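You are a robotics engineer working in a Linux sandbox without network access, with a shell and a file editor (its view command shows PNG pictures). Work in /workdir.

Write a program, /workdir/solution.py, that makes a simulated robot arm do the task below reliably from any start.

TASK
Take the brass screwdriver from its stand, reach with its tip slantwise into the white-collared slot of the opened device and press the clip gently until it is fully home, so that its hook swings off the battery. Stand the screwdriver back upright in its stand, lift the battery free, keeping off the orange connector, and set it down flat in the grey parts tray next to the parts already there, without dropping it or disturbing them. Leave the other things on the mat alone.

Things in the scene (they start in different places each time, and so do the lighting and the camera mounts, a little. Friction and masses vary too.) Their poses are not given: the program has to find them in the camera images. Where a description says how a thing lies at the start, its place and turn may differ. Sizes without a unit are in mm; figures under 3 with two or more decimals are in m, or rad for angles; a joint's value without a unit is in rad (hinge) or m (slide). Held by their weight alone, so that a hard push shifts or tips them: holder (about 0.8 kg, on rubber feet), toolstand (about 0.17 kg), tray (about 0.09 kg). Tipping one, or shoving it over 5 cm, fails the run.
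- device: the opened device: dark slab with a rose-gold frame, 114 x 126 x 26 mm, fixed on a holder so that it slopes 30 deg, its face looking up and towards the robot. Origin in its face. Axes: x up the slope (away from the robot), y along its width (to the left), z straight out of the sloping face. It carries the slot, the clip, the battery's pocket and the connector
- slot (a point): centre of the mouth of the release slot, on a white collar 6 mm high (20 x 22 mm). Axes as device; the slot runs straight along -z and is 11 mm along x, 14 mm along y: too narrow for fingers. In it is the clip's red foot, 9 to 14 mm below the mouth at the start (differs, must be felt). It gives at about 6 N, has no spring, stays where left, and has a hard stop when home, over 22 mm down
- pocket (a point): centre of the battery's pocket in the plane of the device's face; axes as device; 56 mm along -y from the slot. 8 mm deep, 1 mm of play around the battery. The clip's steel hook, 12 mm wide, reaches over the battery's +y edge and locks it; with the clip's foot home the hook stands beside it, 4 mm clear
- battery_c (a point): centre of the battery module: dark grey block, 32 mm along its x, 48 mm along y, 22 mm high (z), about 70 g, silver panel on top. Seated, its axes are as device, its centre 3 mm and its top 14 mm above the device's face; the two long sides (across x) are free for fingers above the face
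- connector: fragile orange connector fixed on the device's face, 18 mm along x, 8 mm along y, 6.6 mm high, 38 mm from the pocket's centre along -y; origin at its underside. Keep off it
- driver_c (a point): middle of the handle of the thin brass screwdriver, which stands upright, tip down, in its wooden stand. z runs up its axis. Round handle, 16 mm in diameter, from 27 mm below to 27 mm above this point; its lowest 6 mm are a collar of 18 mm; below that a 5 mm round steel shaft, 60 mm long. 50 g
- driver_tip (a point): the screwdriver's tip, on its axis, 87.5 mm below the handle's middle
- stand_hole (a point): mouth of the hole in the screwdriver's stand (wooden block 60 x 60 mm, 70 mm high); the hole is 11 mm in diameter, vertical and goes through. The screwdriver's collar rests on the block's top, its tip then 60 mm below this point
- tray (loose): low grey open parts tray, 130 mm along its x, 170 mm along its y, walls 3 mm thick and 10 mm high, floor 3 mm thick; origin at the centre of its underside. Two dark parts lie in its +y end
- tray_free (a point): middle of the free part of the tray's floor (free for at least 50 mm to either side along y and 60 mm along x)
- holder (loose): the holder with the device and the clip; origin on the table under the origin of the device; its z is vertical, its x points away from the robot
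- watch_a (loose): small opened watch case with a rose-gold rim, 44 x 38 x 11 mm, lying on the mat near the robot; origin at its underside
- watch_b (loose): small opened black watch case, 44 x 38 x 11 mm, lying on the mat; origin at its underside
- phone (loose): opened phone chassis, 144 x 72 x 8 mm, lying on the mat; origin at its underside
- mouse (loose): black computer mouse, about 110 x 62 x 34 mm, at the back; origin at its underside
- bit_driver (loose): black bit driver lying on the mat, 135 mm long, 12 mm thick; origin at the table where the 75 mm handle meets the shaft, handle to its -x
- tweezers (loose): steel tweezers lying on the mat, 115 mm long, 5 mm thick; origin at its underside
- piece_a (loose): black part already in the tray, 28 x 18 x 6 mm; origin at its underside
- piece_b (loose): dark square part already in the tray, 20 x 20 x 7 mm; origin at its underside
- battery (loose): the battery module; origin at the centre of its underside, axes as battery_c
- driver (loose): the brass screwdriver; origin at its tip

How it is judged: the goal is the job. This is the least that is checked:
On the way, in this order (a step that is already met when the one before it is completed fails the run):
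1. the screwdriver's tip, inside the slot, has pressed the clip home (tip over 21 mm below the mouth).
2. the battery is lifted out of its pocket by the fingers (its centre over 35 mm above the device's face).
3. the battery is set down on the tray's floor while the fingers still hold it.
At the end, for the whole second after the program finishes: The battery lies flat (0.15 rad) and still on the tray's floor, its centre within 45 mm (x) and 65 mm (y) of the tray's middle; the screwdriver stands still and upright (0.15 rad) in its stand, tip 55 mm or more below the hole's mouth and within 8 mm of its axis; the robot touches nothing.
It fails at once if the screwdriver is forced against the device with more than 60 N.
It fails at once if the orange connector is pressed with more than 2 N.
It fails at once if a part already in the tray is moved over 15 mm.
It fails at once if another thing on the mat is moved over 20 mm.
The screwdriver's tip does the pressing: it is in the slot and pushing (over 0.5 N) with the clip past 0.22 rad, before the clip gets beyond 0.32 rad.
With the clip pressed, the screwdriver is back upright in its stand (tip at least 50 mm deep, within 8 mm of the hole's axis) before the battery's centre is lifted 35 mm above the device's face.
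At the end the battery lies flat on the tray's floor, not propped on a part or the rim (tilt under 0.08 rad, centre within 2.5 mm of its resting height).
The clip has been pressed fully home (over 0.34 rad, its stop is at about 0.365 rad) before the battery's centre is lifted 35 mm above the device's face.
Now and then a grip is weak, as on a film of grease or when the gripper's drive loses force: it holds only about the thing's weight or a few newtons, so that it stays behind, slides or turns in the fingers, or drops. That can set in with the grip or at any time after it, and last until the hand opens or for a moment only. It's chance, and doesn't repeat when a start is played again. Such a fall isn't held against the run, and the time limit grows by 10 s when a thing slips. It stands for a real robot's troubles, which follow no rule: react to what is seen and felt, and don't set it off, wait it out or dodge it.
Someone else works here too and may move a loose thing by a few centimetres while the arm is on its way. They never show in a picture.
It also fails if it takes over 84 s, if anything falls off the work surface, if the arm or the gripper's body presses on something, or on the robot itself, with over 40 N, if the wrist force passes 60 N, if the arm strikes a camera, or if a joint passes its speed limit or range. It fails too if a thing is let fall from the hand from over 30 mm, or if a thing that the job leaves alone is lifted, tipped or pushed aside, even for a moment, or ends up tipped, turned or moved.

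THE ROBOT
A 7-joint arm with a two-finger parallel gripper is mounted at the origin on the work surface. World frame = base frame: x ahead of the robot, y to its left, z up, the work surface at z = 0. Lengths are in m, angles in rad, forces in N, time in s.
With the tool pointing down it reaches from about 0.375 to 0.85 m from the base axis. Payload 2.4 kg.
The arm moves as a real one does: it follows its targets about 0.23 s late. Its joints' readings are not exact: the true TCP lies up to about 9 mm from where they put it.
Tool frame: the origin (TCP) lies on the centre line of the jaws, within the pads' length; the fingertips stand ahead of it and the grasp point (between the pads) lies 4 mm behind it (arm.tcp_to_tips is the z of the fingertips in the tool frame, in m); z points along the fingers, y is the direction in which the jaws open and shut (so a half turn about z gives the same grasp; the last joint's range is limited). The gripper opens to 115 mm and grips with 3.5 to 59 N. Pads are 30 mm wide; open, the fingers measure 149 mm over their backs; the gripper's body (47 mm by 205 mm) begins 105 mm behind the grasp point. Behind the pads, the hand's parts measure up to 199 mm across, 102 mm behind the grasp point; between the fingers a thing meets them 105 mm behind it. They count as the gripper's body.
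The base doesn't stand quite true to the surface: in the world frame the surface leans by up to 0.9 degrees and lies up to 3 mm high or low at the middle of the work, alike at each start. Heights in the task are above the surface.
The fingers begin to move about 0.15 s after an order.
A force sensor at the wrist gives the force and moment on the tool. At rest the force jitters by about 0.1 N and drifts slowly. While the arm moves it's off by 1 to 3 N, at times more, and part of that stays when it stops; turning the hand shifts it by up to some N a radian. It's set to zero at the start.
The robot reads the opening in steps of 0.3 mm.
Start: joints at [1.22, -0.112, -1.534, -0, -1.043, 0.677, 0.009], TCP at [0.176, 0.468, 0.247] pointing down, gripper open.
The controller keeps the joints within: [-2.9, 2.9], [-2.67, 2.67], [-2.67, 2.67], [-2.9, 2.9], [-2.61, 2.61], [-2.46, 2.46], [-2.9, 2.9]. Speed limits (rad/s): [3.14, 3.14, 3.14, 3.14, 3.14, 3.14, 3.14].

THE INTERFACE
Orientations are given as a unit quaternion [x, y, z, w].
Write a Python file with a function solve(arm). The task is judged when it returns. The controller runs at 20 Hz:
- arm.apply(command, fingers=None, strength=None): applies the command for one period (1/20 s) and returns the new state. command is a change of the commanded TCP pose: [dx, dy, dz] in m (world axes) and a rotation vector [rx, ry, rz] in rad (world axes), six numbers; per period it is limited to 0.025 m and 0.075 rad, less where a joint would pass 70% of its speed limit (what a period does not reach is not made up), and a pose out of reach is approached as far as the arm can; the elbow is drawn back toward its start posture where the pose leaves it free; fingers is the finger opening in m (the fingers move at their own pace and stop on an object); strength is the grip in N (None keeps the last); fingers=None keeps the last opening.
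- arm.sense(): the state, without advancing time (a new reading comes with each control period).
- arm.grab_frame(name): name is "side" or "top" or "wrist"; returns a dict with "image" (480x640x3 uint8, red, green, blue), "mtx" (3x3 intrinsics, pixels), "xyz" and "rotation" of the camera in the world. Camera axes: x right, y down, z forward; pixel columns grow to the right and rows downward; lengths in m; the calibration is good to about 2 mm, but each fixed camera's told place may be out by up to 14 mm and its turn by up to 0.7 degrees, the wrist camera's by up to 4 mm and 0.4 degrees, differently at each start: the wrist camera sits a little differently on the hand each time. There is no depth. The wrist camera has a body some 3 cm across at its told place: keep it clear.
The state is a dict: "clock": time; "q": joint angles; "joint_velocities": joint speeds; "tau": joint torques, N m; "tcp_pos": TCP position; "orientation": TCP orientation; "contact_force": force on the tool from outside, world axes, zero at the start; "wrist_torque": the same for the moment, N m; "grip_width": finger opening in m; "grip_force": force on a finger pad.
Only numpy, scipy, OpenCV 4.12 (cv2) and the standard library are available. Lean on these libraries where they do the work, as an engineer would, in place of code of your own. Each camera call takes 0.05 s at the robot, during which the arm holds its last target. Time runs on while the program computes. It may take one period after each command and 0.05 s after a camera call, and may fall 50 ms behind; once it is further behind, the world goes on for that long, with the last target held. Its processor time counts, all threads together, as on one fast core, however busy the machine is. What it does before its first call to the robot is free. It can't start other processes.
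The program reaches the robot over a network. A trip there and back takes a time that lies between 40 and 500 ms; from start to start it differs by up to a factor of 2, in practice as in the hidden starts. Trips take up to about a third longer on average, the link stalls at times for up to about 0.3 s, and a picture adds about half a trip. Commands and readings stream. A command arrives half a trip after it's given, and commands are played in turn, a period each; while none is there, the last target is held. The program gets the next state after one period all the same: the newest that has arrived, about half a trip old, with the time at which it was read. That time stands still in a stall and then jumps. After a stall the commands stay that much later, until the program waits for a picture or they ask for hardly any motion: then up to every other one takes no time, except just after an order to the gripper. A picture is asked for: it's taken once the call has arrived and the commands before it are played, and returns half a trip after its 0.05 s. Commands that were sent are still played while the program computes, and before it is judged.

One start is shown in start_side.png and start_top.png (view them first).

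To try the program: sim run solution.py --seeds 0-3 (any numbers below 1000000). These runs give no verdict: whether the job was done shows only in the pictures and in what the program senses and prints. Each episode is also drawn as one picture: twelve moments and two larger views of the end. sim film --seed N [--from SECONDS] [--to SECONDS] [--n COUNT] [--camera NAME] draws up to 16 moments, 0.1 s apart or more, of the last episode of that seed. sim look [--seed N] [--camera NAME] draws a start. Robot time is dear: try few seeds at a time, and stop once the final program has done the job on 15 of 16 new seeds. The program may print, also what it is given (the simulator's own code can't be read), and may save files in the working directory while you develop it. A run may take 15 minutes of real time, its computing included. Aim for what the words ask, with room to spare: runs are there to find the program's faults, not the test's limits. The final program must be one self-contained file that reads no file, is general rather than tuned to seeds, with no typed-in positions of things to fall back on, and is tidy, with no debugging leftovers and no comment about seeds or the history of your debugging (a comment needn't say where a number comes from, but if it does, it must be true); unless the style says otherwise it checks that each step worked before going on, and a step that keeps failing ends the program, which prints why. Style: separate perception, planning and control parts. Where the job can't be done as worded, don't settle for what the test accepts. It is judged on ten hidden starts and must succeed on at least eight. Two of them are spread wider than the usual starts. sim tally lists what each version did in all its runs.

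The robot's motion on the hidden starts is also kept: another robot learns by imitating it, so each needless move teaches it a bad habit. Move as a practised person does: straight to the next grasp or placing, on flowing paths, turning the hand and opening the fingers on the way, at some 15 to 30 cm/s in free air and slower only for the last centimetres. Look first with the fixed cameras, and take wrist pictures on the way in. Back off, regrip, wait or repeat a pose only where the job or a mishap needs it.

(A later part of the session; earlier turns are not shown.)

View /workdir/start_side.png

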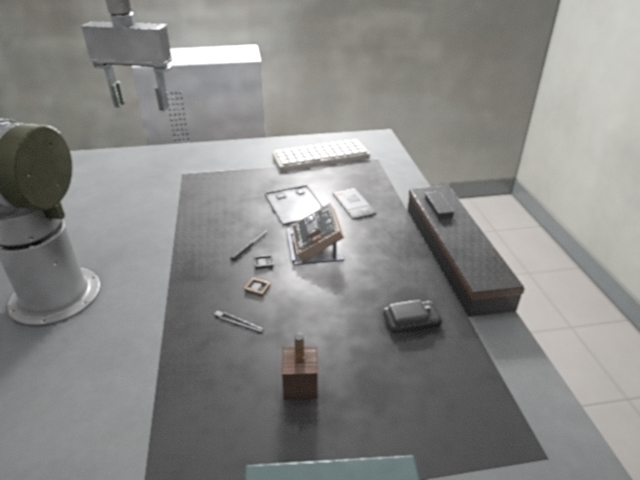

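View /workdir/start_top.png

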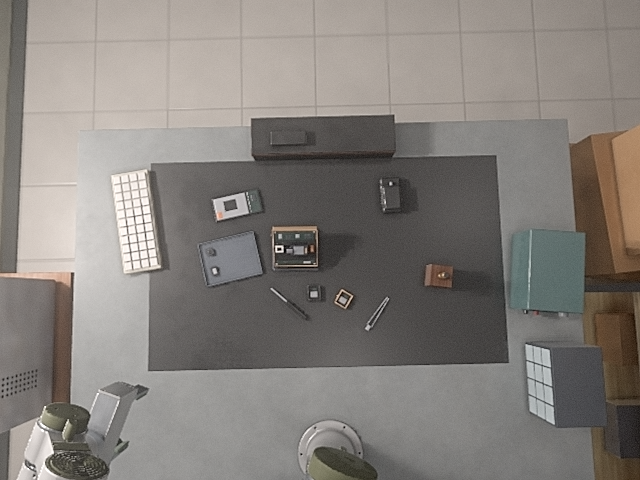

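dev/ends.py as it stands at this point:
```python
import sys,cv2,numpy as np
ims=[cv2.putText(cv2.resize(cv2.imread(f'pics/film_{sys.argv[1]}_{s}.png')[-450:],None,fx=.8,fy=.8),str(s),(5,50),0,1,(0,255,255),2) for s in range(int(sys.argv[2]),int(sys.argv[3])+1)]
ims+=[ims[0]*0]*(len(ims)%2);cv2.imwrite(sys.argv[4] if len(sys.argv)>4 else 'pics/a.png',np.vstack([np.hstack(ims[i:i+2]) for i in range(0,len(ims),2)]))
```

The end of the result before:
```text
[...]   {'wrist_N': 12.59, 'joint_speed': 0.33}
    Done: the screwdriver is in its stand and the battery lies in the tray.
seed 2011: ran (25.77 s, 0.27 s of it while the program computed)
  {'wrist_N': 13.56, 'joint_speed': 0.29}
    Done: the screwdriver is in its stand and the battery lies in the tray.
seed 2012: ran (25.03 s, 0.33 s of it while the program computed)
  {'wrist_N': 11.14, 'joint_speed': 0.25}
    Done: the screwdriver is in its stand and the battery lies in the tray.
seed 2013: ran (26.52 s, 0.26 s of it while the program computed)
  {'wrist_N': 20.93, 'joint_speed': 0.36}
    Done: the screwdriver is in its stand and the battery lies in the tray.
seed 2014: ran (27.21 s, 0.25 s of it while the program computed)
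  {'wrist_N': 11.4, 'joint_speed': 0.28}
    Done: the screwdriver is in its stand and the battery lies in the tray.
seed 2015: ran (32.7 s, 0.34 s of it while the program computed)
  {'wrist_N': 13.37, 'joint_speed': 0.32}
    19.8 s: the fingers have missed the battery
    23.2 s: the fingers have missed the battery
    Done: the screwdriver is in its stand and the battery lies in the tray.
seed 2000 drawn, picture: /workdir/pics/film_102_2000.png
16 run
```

```bash
cd /workdir && python3 dev/ends.py 102 2000 2007 pics/e1.png; python3 dev/ends.py 102 2008 2015 pics/e2.png; cat dev/p4_ctl.py dev/p5_job.py; awk 'length>120' solution.py
```

View /workdir/pics/e1.png

View /workdir/pics/e2.png

```text
# ======================================================================================
# Control
# ======================================================================================

class Controller:
    """Streams hand poses to the arm, and keeps track of the target that they add up to."""

    def __init__(self, arm):
        self.arm = arm
        self.state = arm.sense()
        upright = Rotation.align_vectors([-UP], [axis(self.hand, 2)])[0]
        self.target = pose(START_TARGET, upright * self.hand.rotation)
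        self.fingers = self.strength = None
        self.forces = deque([self.force], maxlen=8)

    @property
    def hand(self):
        return pose(self.state["tcp_pos"], Rotation.from_quat(self.state["orientation"]))

    @property
    def force(self):
        return np.asarray(self.state["contact_force"])

    @property
    def opening(self):
        return self.state["grip_width"]

    def picture(self, camera):
        frame = self.arm.grab_frame(camera)
        self.state = self.arm.sense()
        return frame

    def step(self, target):
        turn = target.rotation * self.target.rotation.inv()
        command = np.r_[target.translation - self.target.translation, turn.as_rotvec()]
        self.state = self.arm.apply(command, self.fingers, self.strength)
        self.target, self.fingers, self.strength = target, None, None
        self.forces.append(self.force)

    def move(self, *legs, until=None):
        """Follow the legs; returns True if the condition `until` cut the move short."""
        for target in plan_path(self.target, legs):
            self.step(target)
            if until is not None and until():
                return True
        return False

    def wait(self, until, seconds):
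        """Hold the target until the condition is met; returns False if it is not in time."""
        for _ in range(round(seconds / PERIOD)):
            if until():
                return True
            self.step(self.target)
        return until()

    def lag(self):
        """Where the target lies from the hand, in the hand's axes."""
        return self.hand.inv().apply(self.target.translation)

    def line_up(self):
        """Before a tight spot, let the arm make up any sideways lag that it still has."""
        if not self.wait(lambda: np.linalg.norm(self.lag()[:2]) < 1.5 * MM, 0.8):
            self.settle()

    def settle(self):
        """Come to rest, and make up for any commands that a joint's limit has cut short."""
        for _ in range(2):
            if self.wait(lambda: np.linalg.norm(coordinates(self.hand) - coordinates(self.target)) < 2 * MM, 1.2):
                return
            wanted, self.target = self.target, self.hand
            self.move(Leg(wanted, NEAR))

    def approach(self, *legs, until, within=2 * MM):
        """Follow the legs until the hand is at their end; returns True if `until` stopped it."""
        stopped = self.move(*legs, until=until)
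        if not stopped:
            self.wait(lambda: until() or np.linalg.norm(self.lag()) < within, 1.0)
            stopped = until()
        if stopped:
            self.ease_off()
        return stopped

    def ease_off(self):
        """Draw the target, which runs ahead of the hand, back to where the hand was stopped."""
        back = self.hand.translation - self.target.translation
        count = int(np.linalg.norm(back) / (15 * MM)) + 1
        for _ in range(count):
            self.step(shifted(self.target, back / count))

    def pushed(self, direction, limit):
        """A condition: the force along a direction has grown by more than the limit from now.

        The limit is raised while the arm moves briskly, as the sensor is less exact then.
        """
        zero = self.steady_force()
        return lambda: (self.force - zero) @ direction > limit + min(2.0, 100 * np.linalg.norm(self.lag()))

    def steady_force(self):
        return np.median(self.forces, axis=0)

    def set_fingers(self, opening, strength=None):
        self.fingers, self.strength = opening, strength

    def grip(self, strength):
        """Close the fingers until they press firmly or come to a stop."""
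        self.set_fingers(0.0, strength)
        widths = deque(maxlen=3)
        start = self.opening

        def closed():
            if not widths or self.state["clock"] > widths[-1][0]:
                widths.append((self.state["clock"], self.opening))
            stalled = self.opening < start - 5 * MM and widths[0][1] - self.opening < 0.4 * MM
            return stalled or self.state["grip_force"] > 0.7 * strength

        self.wait(closed, 1.5)

    def release(self, opening):
        """Open the fingers, waiting only until they have let go."""
        held = self.opening
        self.set_fingers(opening)
        self.wait(lambda: self.opening > held + 1.5 * MM, 1.5)


class ClipFeeler:
    """Follows the depth of the screwdriver's tip in the slot and the force on it."""

    def __init__(self, control, slot, reach):
        self.control, self.slot, self.reach = control, slot, reach
        self.zero = control.steady_force()
        self.readings = {}

    @property
    def depth(self):
        return -self.slot.inv().apply(self.control.hand.apply(self.reach * UP))[2]

    @property
    def push(self):
        return (self.control.force - self.zero) @ axis(self.slot, 2)

    def touches(self):
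        return self.push > 3.5

    def is_stopped(self):
        """Whether the push has risen above the steady force at which the clip gives."""
        push = self.push
        if self.touches():
            self.readings[self.control.state["clock"]] = self.depth, push
        else:
            self.readings.clear()
        if push < 8:
            return False
        depths, pushes = np.array(list(self.readings.values())).T
        has_given = np.ptp(depths) > 5 * MM and self.depth > 20 * MM
        return push > 11.5 or self.depth < 5 * MM or (has_given and push > np.median(pushes) + 2.5)


# ======================================================================================
# The job
# ======================================================================================

ATTEMPTS = 4
GOOD_SUPPORT = 0.45
WIDE_OPEN = 80 * MM
DRIVER_GRIP, BATTERY_GRIP = 45, 35
HOOK_CLEAR = 18.6 * MM  # the hook's edge lies beyond this y of the device when the clip is home


class Job:
    """The steps of the job. Each one returns the step that is to follow it.

    A step that ends in a tight spot leaves the legs that lead out of it in way_out,
    so that the next step can join them to its own way in without a stop.
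    """

    def __init__(self, arm):
        self.control = Controller(arm)
        self.stand, self.device, self.tray = self.look_around()
        self.yaw = yaw_of(self.device)
        self.mount = None
        self.grasp = None  # the hand's pose in the frame of the thing it holds
        self.held_width = None
        self.way_out = []
        self.searches = []  # steps that may yet find a lost thing
        self.hole_misses = 0
        self.clip_home = False
        self.hook_checked = False
        self.battery_moved = False
        self.trouble = None  # the last mishap
        self.recovering = False

    def look_around(self):
        for _ in range(ATTEMPTS - 1):
            with suppress(Failure):
                return survey(View(self.control.picture("top")))
        return survey(View(self.control.picture("top")))

    def run(self):
        step, tries = self.take_driver, Counter()
        while step is not None:
            tries[step] += 1
            if tries[step] > ATTEMPTS:
                raise Failure(f"{step.__name__} was tried {ATTEMPTS} times: {self.trouble}")
            step = step()

    def mishap(self, trouble, next_step):
        self.trouble, self.recovering = trouble, True
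        print(f"{self.control.state['clock']:.1f} s: {trouble}")
        return next_step

    def travel(self, *legs):
        """Move through free air; returns False if the thing in the hand is lost on the way."""
        control = self.control
        legs, self.way_out = [*self.way_out, *legs], []
        free_from = control.state["clock"] + 0.7  # until then the last contact may still be felt

        def bumped():
            return control.state["clock"] > free_from and np.linalg.norm(control.force) > 20

        control.move(*legs, until=lambda: bumped() or self.has_lost_it())
        if bumped():
            control.ease_off()
            raise Failure("the hand has run into something")
        if self.recovering and not self.has_lost_it():
            control.settle()
        return not self.has_lost_it()

    def has_lost_it(self):
        return self.grasp is not None and self.control.opening < self.held_width - 4 * MM

    def let_go(self, opening):
        self.control.release(opening)
        self.grasp = None

    def look(self, locate, guess, name):
        """Find a thing in a wrist picture; returns its pose, the view and the hand's pose."""
        control = self.control
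        for reach in (60 * MM, 110 * MM, 110 * MM):
            frame = control.picture("wrist")
            if self.mount is None:
                mount, support = calibrate_mount(frame, control.opening)
                self.mount = mount if support > 0.4 else None
            if self.mount is not None:
                view, hand = wrist_view(frame, self.mount, control.opening)
                found, support = locate(view, guess, reach)
                if support > GOOD_SUPPORT:
                    return found, view, hand
            control.move(Leg(control.target * pose([15 * MM, 0, -25 * MM]), NEAR))
            control.settle()
        raise Failure(f"the wrist camera does not show the {'pads' if self.mount is None else name}")

    def close_on(self, grasp, opening, depth, strength, widths, speed=NEAR):
        """Go down around a thing over the last `depth` and grip it; returns whether that worked."""
        control, entry = self.control, Leg(backed_off(grasp, depth), FAST, 10 * MM)
        control.set_fingers(opening)
        self.way_out = [Leg(backed_off(grasp, depth + 10 * MM), NEAR, 10 * MM)]
        if np.linalg.norm(grasp.inv().apply(control.target.translation)[:2]) > depth / 2:
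            control.move(entry)
            control.line_up()
        blocked = control.approach(entry, Leg(backed_off(grasp, 12 * MM), speed), Leg(grasp, speed / 2),
                                   until=control.pushed(-axis(grasp, 2), 5), within=8 * MM)
        if blocked and np.linalg.norm(control.hand.translation - grasp.translation) > 4 * MM:
            return False
        control.grip(strength)
        if not widths[0] < control.opening < widths[1]:
            control.release(opening)
            return False
        self.held_width = control.opening
        self.way_out = [Leg(backed_off(grasp, 6 * MM), SLOW)]
        return True

    def point_at(self, mouth):
        """Bring the screwdriver's tip to just above a mouth, along its axis."""
        self.control.move(Leg(raised(mouth, 22 * MM) * self.grasp, NEAR, 10 * MM),
                          Leg(raised(mouth, 12 * MM) * self.grasp, NEAR),
                          Leg(raised(mouth, 4 * MM) * self.grasp, SLOW))
        self.control.line_up()

    # The screwdriver.

    def take_driver(self):
        first_look = self.mount is None
        self.control.set_fingers(WIDE_OPEN)
        self.travel(Leg(hand_over(level(self.stand, self.yaw), 92 * MM)))
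        stand, view, _ = self.look(locate_stand, self.stand, "stand")
        if first_look:  # the top camera is out by about as much for the other things
            error = np.clip(stand.translation - self.stand.translation, -25 * MM, 25 * MM) * (1, 1, 0.7)
            self.device, self.tray = shifted(self.device, error), shifted(self.tray, error)
        self.stand = stand
        if not first_look and not driver_stands_in(view, stand):
            return self.search_on("screwdriver")
        if self.clip_home:
            return self.take_battery

        tip, grasp = raised(level(stand, self.yaw), -SHAFT_LENGTH), hand_over(pose(), DRIVER_REACH)
        if not self.close_on(tip * grasp, 35 * MM, 58 * MM, DRIVER_GRIP, (12 * MM, 19 * MM)):
            return self.mishap("the fingers have missed the handle", self.take_driver)
        self.grasp, self.recovering = grasp, False
        self.way_out += [Leg(raised(tip, 35 * MM) * grasp, NEAR), Leg(raised(tip, 135 * MM) * grasp, FAST, 35 * MM)]
        return self.press_clip

    def press_clip(self):
        control, slot = self.control, self.device * SLOT
        if not self.travel(Leg(raised(slot, 80 * MM) * self.grasp, FAST, 50 * MM),
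                           Leg(raised(slot, 45 * MM) * self.grasp)):
            return self.driver_lost()
        self.device, view, hand = self.look(locate_device, self.device, "device")
        reach = held_driver_reach(view, hand)
        if reach is None or self.has_lost_it():
            return self.driver_lost()
        surplus = reach - self.grasp.translation[2]
        if abs(surplus) < 7 * MM:  # a small surplus mostly means that the stand is lower than it looked
            self.stand = shifted(self.stand, -0.6 * surplus * UP)
        slot, self.grasp = self.device * SLOT, hand_over(pose(), reach)

        def down_to(depth, speed, blend=0.0):
            return Leg(raised(slot, -depth) * self.grasp, speed, blend)

        self.point_at(slot)
        feeler = ClipFeeler(control, slot, reach)
        control.move(down_to(10 * MM, SLOW), down_to(28 * MM, PRESS),
                     until=lambda: feeler.touches() or self.has_lost_it())
        if self.has_lost_it():
            return self.driver_lost()
        almost_home = min(feeler.depth + max(11 * MM, control.lag()[2]), 30 * MM)
        stopped = control.approach(down_to(almost_home, PRESS), down_to(42 * MM, FEEL), until=feeler.is_stopped)
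        self.way_out = [down_to(feeler.depth - 5 * MM, SLOW), down_to(min(feeler.depth - 6 * MM, 0), NEAR),
                        down_to(-80 * MM, FAST, 40 * MM)]
        self.clip_home = stopped and feeler.depth > 20 * MM
        if not self.clip_home:
            return self.mishap("the clip was not felt to reach its stop, so the grip is taken afresh", self.stow_driver)
        return self.stow_driver

    def stow_driver(self):
        hole = level(self.stand, self.yaw)
        if not self.travel(Leg(raised(hole, 75 * MM) * self.grasp, FAST, 50 * MM),
                           Leg(raised(hole, 45 * MM) * self.grasp)):
            return self.driver_lost()
        self.stand, view, hand = self.look(partial(locate_stand, height_spread=0.5 * MM), self.stand, "stand")
        reach = held_driver_reach(view, hand)
        if reach is None or self.has_lost_it():
            return self.driver_lost()
        aim = (0, 3 * MM, -3 * MM)[self.hole_misses % 3]  # along the camera's line of sight, where it judges worst
        hole, self.grasp = level(self.stand, self.yaw) * pose([0, aim, 0]), hand_over(pose(), reach)
        if not self.lower_into(hole, min(SHAFT_LENGTH, reach - FINGERTIPS)):
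            if self.has_lost_it():
                return self.driver_lost()
            self.hole_misses += 1
            return self.mishap("the tip has missed the stand's hole", self.stow_driver)
        self.let_go(60 * MM)
        self.way_out = [Leg(hand_over(hole, 110 * MM), FAST, 35 * MM)]
        return self.take_battery if self.clip_home else self.take_driver

    def lower_into(self, hole, depth, entry_speed=SLOW):
        """Lower the screwdriver until it rests on the stand; returns whether its shaft went in."""
        control = self.control
        self.point_at(hole)
        stages = ((13 * MM, entry_speed), (depth - 11 * MM, NEAR), (depth - 3 * MM, SLOW), (depth + 7 * MM, FEEL))
        touches = control.pushed(UP, 3.5)
        control.approach(*(Leg(raised(hole, -d) * self.grasp, speed) for d, speed in stages),
                         until=lambda: touches() or self.has_lost_it())
        self.way_out = [Leg(raised(hole, 25 * MM) * self.grasp, NEAR)]
        return (hole.inv() * control.hand * self.grasp.inv()).translation[2] < 15 * MM - depth

    # The battery.

    def take_battery(self):
        seated = self.device * SEATED_BATTERY
        self.control.set_fingers(60 * MM)
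        self.travel(Leg(hand_over(seated, 120 * MM), FAST, 60 * MM), Leg(hand_over(seated, 55 * MM)))
        self.device, view, _ = self.look(locate_device, self.device, "device")
        hook_in_the_way = not self.hook_checked and hook_edge(view, self.device) < HOOK_CLEAR
        self.hook_checked = True
        if hook_in_the_way:
            self.clip_home = False
            self.way_out = [Leg(hand_over(seated, 140 * MM), FAST, 40 * MM)]
            return self.mishap("the hook is still over the battery", self.take_driver)
        battery = seated
        if self.battery_moved:
            battery, support = locate_battery_on_device(view, self.device)
            if support < 0.65:
                return self.search_on("battery")

        grasp = hand_over(pose(), BATTERY_GRASP)
        if not self.close_on(battery * grasp, 46 * MM, 24 * MM, BATTERY_GRIP, (29 * MM, 35 * MM)):
            return self.mishap("the fingers have missed the battery", self.take_battery)
        self.grasp, self.recovering = grasp, False
        self.battery_moved = True
        self.way_out += [Leg(raised(battery, 14 * MM) * grasp, NEAR),
                         Leg(raised(battery, 70 * MM) * grasp, FAST, 30 * MM)]
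        return self.place_battery

    def over_tray(self, height):
        """The hand's pose with the battery flat at this height over the free part of the tray."""
        yaw = self.yaw - coordinates(self.grasp)[5] / TURN_ARM
        return raised(level(self.tray * TRAY_FREE, yaw), BATTERY_BOX[:, 2].max() + height) * self.grasp

    def place_battery(self):
        control = self.control
        if not self.travel(Leg(self.over_tray(85 * MM), FAST, 70 * MM), Leg(self.over_tray(40 * MM))):
            return self.battery_lost()
        self.tray, view, hand = self.look(locate_tray, self.tray, "tray")
        if self.has_lost_it():
            return self.battery_lost()
        held, support = locate_held_battery(view, hand, hand * self.grasp.inv())
        slip = held.inv() * hand * self.grasp.inv()
        if support > 0.6 and (np.linalg.norm(slip.translation) > 3.5 * MM or slip.rotation.magnitude() > 0.08):
            self.grasp = held.inv() * hand

        touches = control.pushed(UP, 4)
        stages = ((22 * MM, NEAR, 10 * MM), (10 * MM, NEAR, 0), (3 * MM, SLOW, 0), (-14 * MM, FEEL, 0))
        stopped = control.approach(*(Leg(self.over_tray(height), speed, blend) for height, speed, blend in stages),
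                                   until=lambda: touches() or self.has_lost_it())
        if self.has_lost_it():
            return self.battery_lost()
        if not stopped or control.hand.translation[2] > self.over_tray(10 * MM).translation[2]:
            return self.mishap("the battery was not felt to rest on the tray's floor", self.place_battery)
        rest = control.hand * self.grasp.inv()
        self.let_go(self.held_width + 22 * MM)
        self.travel(Leg(shifted(control.target, 55 * MM * UP)))
        view, _ = wrist_view(control.picture("wrist"), self.mount, control.opening)
        if fit_lying_battery(view, rest).support < GOOD_SUPPORT:
            return self.mishap("the battery does not lie where it was set down", self.pick_up_battery)
        return None

    # Getting back what has slipped out of the hand.

    def driver_lost(self):
        return self.start_search("screwdriver", self.pick_up_driver,
                                 {self.take_driver: self.stand, self.take_driver_from_slot: self.device * SLOT})

    def battery_lost(self):
        return self.start_search("battery", self.pick_up_battery, {self.take_battery: self.device * SEATED_BATTERY})

    def start_search(self, name, table_step, seats):
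        """Look first in a seat that the hand is still near, then on the table, then in the other seats."""
        place = (self.control.hand * self.grasp.inv()).translation
        distances = {step: np.linalg.norm(seat.inv().apply(place)[:2]) for step, seat in seats.items()}
        distances[table_step] = 60 * MM
        self.searches = sorted(distances, key=distances.get)
        self.let_go(WIDE_OPEN)
        return self.mishap(f"the {name} has slipped out of the fingers", self.search_on(name))

    def search_on(self, name):
        if not self.searches:
            raise Failure(f"the {name} is nowhere to be seen")
        return self.searches.pop(0)

    def search_table(self, locate, far_end, support_needed):
        """Look down for a fallen thing, first under the hand, then along the way between the device and far_end."""
        control = self.control
        control.set_fingers(110 * MM)
        here = raised(control.hand, 40 * MM).translation
        way = np.linspace(self.device.translation - (0.06, 0, 0), far_end.translation, 3)
        way = sorted(way, key=lambda point: np.linalg.norm(point - here))
        for place in [here] + [point for point in way if np.linalg.norm((point - here)[:2]) > 60 * MM]:
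            for height, reach in ((190 * MM, 180 * MM), (145 * MM, 30 * MM)):
                floor = self.floor_under(place)
                above = hand_over(floor, height) * pose([50 * MM, 0, 0])
                rise = max(0, (above.translation - control.target.translation)[2]) * UP
                self.travel(Leg(shifted(control.target, rise), FAST, 40 * MM), Leg(above))
                view, _ = wrist_view(control.picture("wrist"), self.mount, control.opening)
                view.hide(self.device.apply(DEVICE_BOX))
                view.hide(self.stand.apply(STAND_BOX))
                found, support = locate(view, floor, reach)
                if support < support_needed:
                    break
                place = found.translation
            else:
                return found
        return None

    def floor_under(self, position):
        """A level frame on what a thing lies on at this place: the tray's floor or the table."""
        in_tray = np.all(np.abs(self.tray.inv().apply(position)[:2]) < TRAY_BOX.max(axis=0)[:2])
        height = self.device.translation[2] - DEVICE_HEIGHT + in_tray * TRAY_FREE.translation[2]
        return pose([*position[:2], height], about_z(self.yaw))

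    def take_driver_from_slot(self):
        self.travel(Leg(hand_over(self.device * SLOT, 135 * MM) * pose([20 * MM, 10 * MM, 0])))
        self.device, view, _ = self.look(locate_device, self.device, "device")
        tip = locate_driver_in_slot(view, self.device * SLOT)
        if tip is None:
            return self.search_on("screwdriver")
        grasp = hand_over(pose(), DRIVER_REACH + 6 * MM)
        if not self.close_on(tip * grasp, 44 * MM, 52 * MM, DRIVER_GRIP, (12 * MM, 19 * MM)):
            return self.mishap("the fingers have missed the handle", self.take_driver_from_slot)
        self.grasp, self.recovering = grasp, False
        self.way_out += [Leg(raised(tip, 30 * MM) * grasp, NEAR), Leg(raised(tip, 90 * MM) * grasp, FAST, 35 * MM)]
        return self.stow_driver if self.clip_home else self.press_clip

    def pick_up_driver(self):
        handle = self.search_table(locate_lying_driver, self.stand, 0.55)
        if handle is None:
            return self.search_on("screwdriver")
        hand = lying_driver_grasp(handle)
        self.control.set_fingers(34 * MM)
        self.travel(Leg(shifted(hand, 110 * MM * UP), FAST, 30 * MM), Leg(backed_off(hand, 35 * MM)))
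        if not self.close_on(hand, 34 * MM, 25 * MM, DRIVER_GRIP, (10 * MM, 21 * MM), SLOW):
            return self.mishap("the fingers have missed the lying screwdriver", self.pick_up_driver)
        tip = handle * LYING_TIP
        self.grasp = tip.inv() * self.control.hand
        self.way_out += [Leg(shifted(hand, 200 * MM * UP), FAST, 50 * MM)]
        return self.stand_driver_up

    def stand_driver_up(self):
        """Put a screwdriver that is held slantwise into its stand, the hand leaning over the table's middle."""
        yaw = middle_yaw(self.stand.translation) + (0 if self.stand.translation[1] > 0 else np.pi)
        beside = pose([0, -85 * MM, 0])  # from where the fingers do not hide the stand
        if not self.travel(Leg(raised(level(self.stand, yaw), 70 * MM) * self.grasp * beside, FAST, 30 * MM),
                           Leg(raised(level(self.stand, yaw), 30 * MM) * self.grasp * beside)):
            return self.driver_lost()
        self.stand, _, _ = self.look(partial(locate_stand, height_spread=4 * MM), self.stand, "stand")
        for offset in (0, 4 * MM, -4 * MM, 8 * MM, -8 * MM):
            if self.lower_into(level(self.stand, yaw) * pose([offset, 0, 0]), SHAFT_LENGTH, PRESS):
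                break
            if not self.travel():
                return self.driver_lost()
        else:
            return self.mishap("the tip has missed the stand's hole", self.stand_driver_up)
        self.let_go(WIDE_OPEN)
        self.way_out = [Leg(shifted(self.control.target, 70 * MM * UP), NEAR, 15 * MM)]
        return self.take_battery if self.clip_home else self.take_driver

    def pick_up_battery(self):
        battery = self.search_table(locate_lying_battery, self.tray, 0.7)
        if battery is None:
            return self.search_on("battery")
        battery, hand = lying_battery_grasp(battery)
        width = np.ptp(battery.apply(BATTERY_BOX) @ axis(hand, 1))
        self.control.set_fingers(width + 16 * MM)
        self.travel(Leg(shifted(hand, 100 * MM * UP), FAST, 30 * MM), Leg(backed_off(hand, 45 * MM)))
        if not self.close_on(hand, width + 16 * MM, 30 * MM, BATTERY_GRIP, (width - 3 * MM, width + 3 * MM), SLOW):
            return self.mishap("the fingers have missed the fallen battery", self.pick_up_battery)
        self.grasp = battery.inv() * self.control.hand
        self.way_out += [Leg(shifted(hand, 110 * MM * UP), FAST, 30 * MM)]
        return self.place_battery


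def solve(arm):
    try:
        Job(arm).run()
    except Failure as failure:
        print(f"Stopped: {failure}")
    else:
        print("Done: the screwdriver is in its stand and the battery lies in the tray.")
    cap = fit(View(view.frame, view.camera), ANY_CHANGE, outline(circle((0, 0, 0), 8.1, 36)), cap, 8, spread, (4, 2)).pose
```

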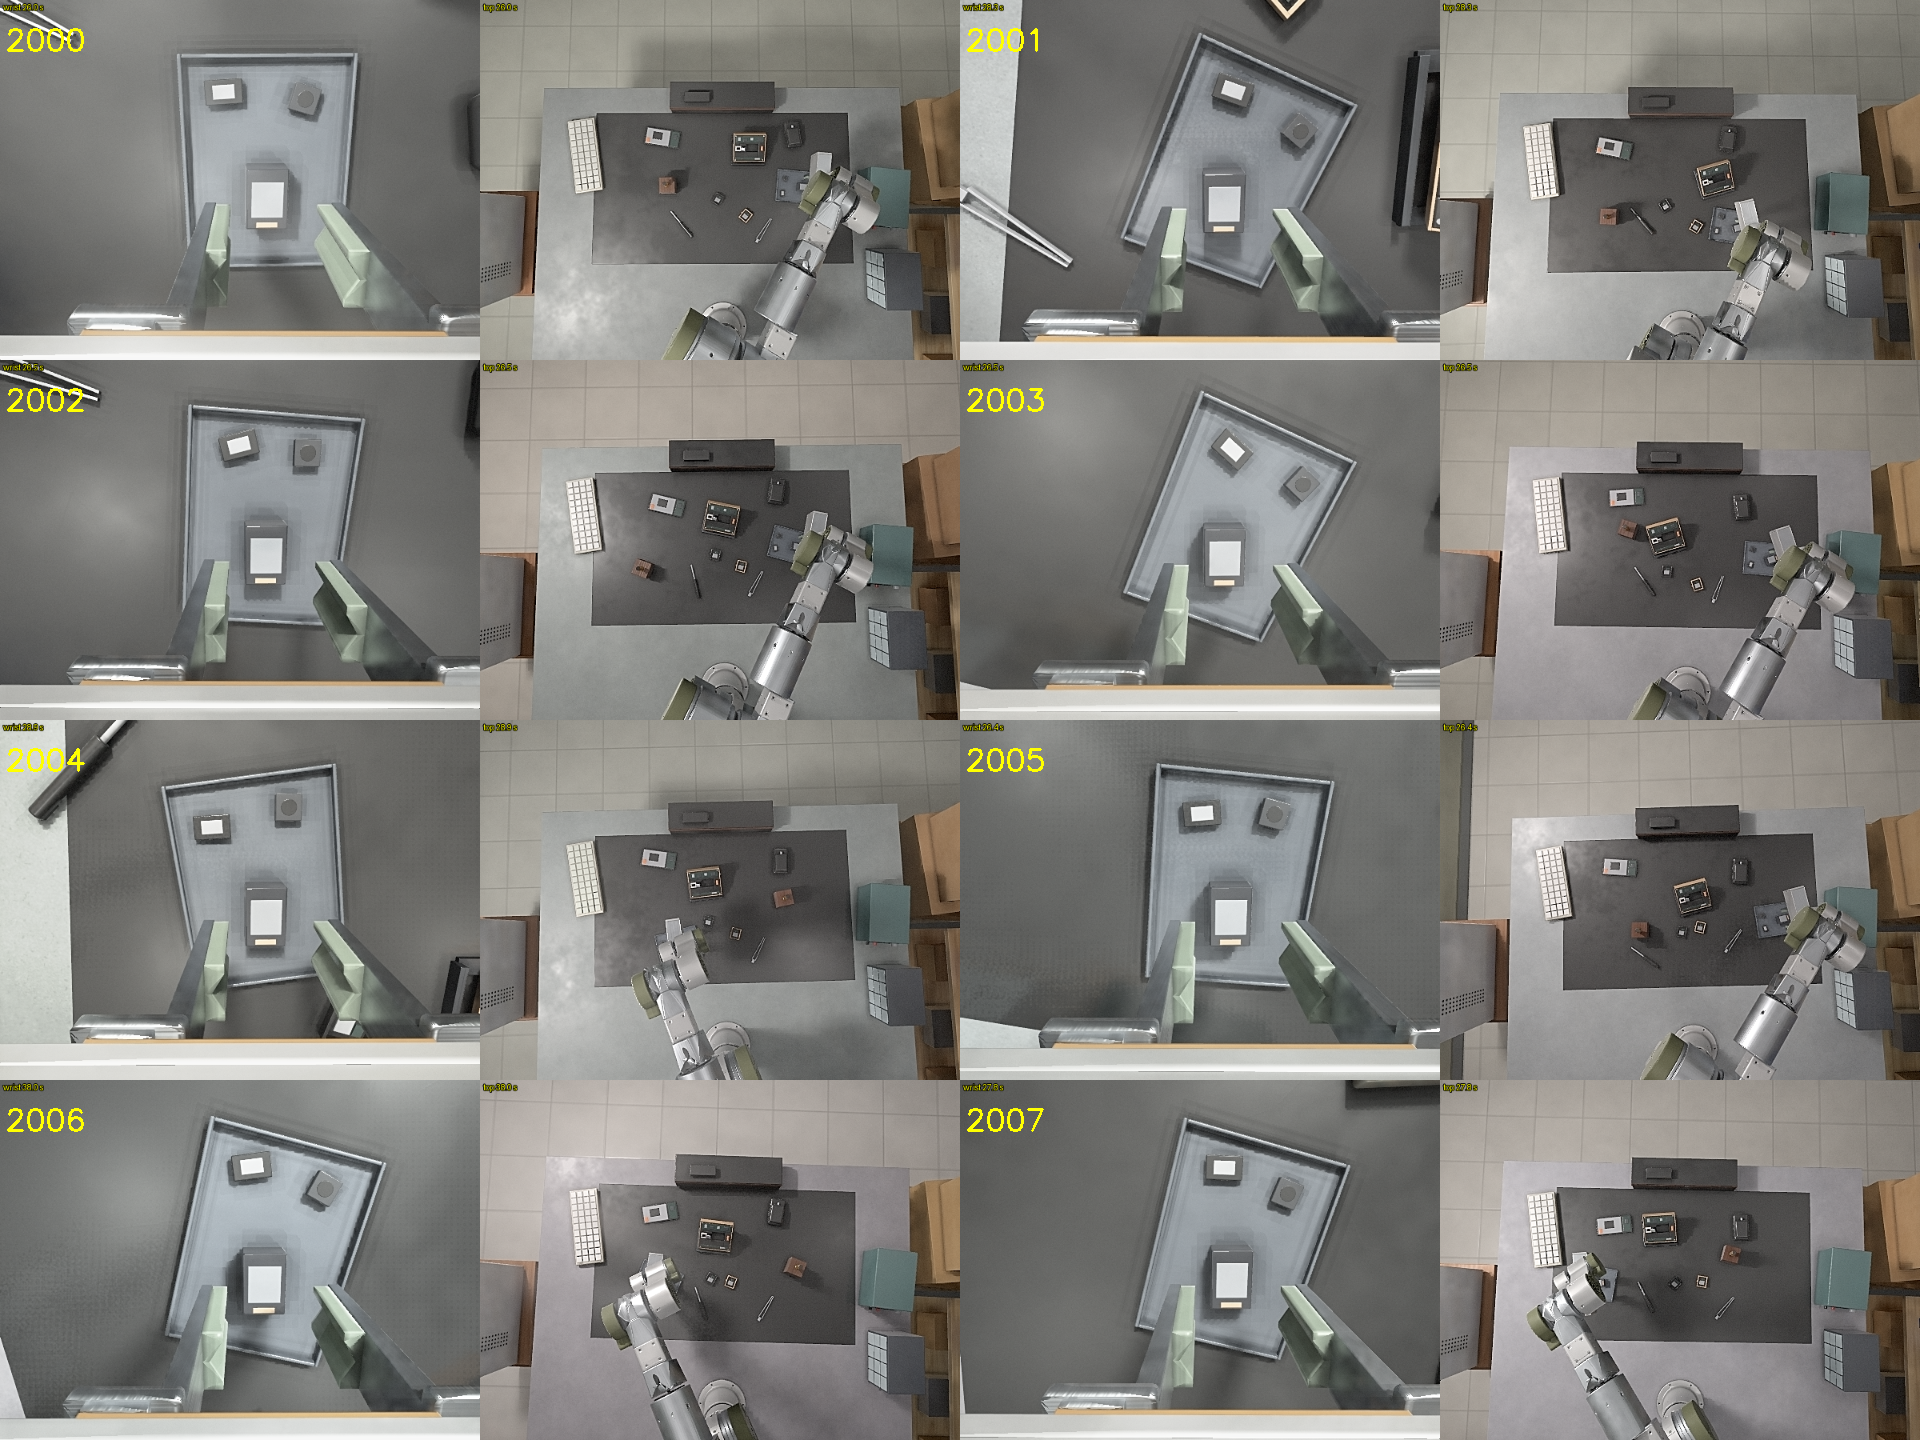

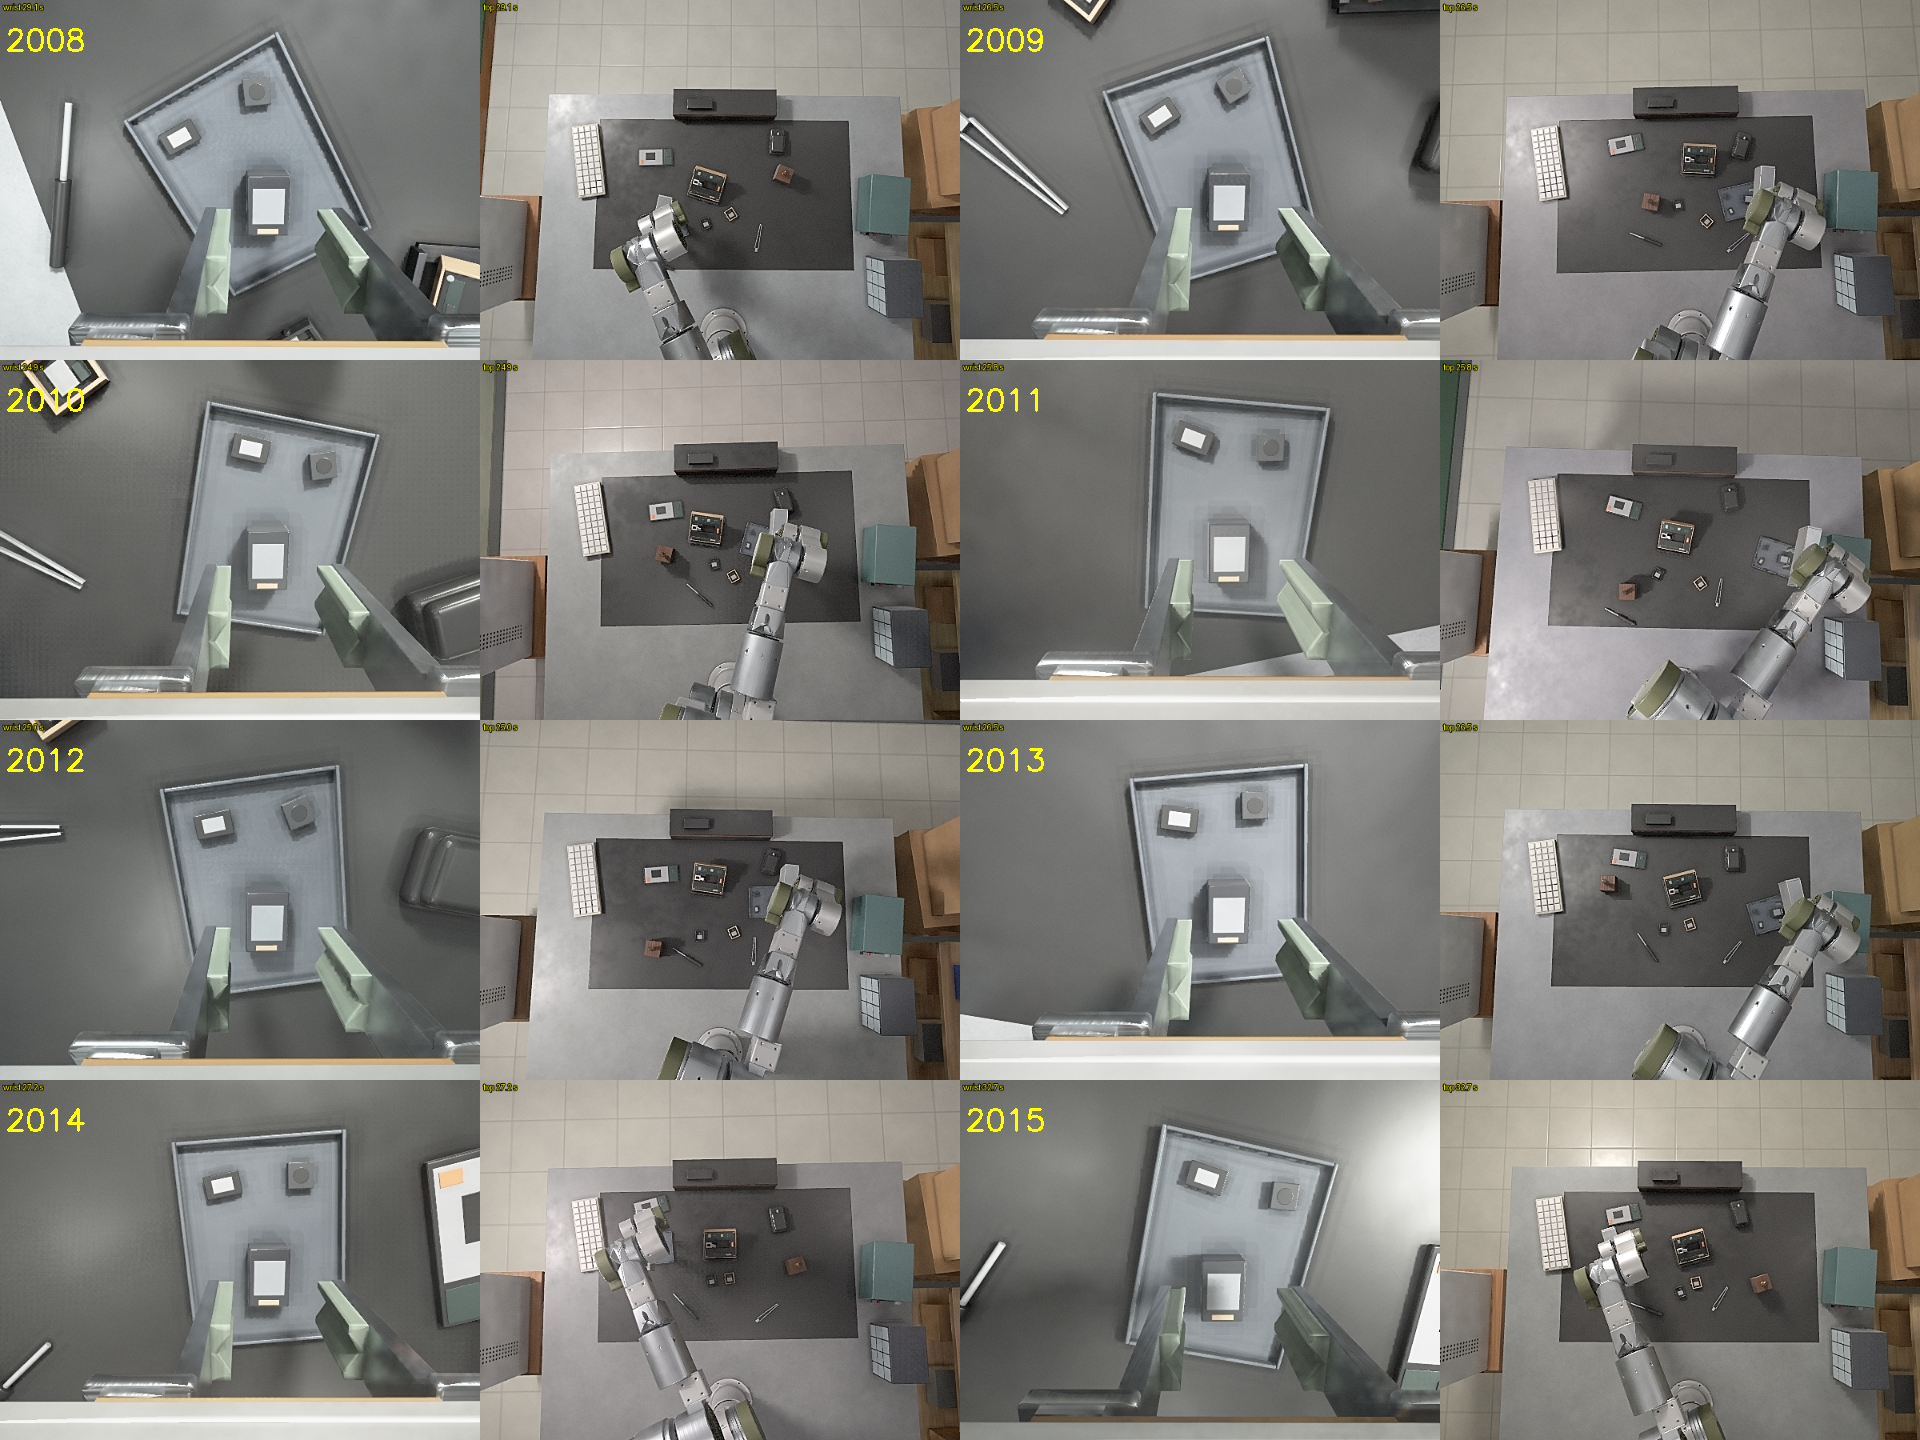

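```bash
cd /workdir && sim film --seed 2015 --from 18.3 --to 26.5 --n 16 --camera wrist; sim film --seed 2006 --from 14 --to 25 --n 16 --camera wrist; sim tally | tail -15
```

```text
picture: /workdir/pics/part_1_2015.png
picture: /workdir/pics/part_2_2006.png
versions 1-1: 4 runs
version 2, dev/probe.py: 20 runs, on seeds 4-23; peak wrist force 0 N, highest fall 0 mm, largest shift of a thing to be left alone 0 mm
version 3, dev/tour.py: 4 runs, on seeds 0-3; peak wrist force 2 N, highest fall 0 mm, largest shift of a thing to be left alone 0 mm
version 4, dev/try.py: 2 runs, on seeds 0-1; peak wrist force 22 N, highest fall 0 mm, largest shift of a thing to be left alone 0 mm
version 5, dev/cal.py: 4 runs, on seeds 0-3; peak wrist force 1 N, highest fall 0 mm, largest shift of a thing to be left alone 0 mm
version 6, dev/try.py: 8 runs, on seeds 0-7; peak wrist force 29 N, highest fall 2 mm, largest shift of a thing to be left alone 0 mm
version 7, dev/try.py: 12 runs, on seeds 8-19; peak wrist force 17 N, highest fall 1 mm, largest shift of a thing to be left alone 0 mm
version 8, dev/tryf.py: 8 runs, on seeds 1-8; peak wrist force 58 N, highest fall 106 mm, largest shift of a thing to be left alone 17 mm
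version 9, dev/tryf.py: 8 runs, on seeds 1-8; peak wrist force 61 N, highest fall 101 mm, largest shift of a thing to be left alone 57 mm
version 10, dev/tryf.py: 8 runs, on seeds 2-9; peak wrist force 27 N, highest fall 96 mm, largest shift of a thing to be left alone 16 mm
version 11, dev/trym.py: 6 runs, on seeds 1012,1025,1028,1046,1058,1063; peak wrist force 18 N, highest fall 0 mm, largest shift of a thing to be left alone 0 mm
version 12, dev/tryf.py: 2 runs, on seeds 5-6; peak wrist force 14 N, highest fall 61 mm, largest shift of a thing to be left alone 12 mm
version 13, solution.py as it stands: 16 runs, on seeds 2000-2015; peak wrist force 31 N, highest fall 1 mm, largest shift of a thing to be left alone 2 mm
```

View /workdir/pics/part_1_2015.png

View /workdir/pics/part_2_2006.png

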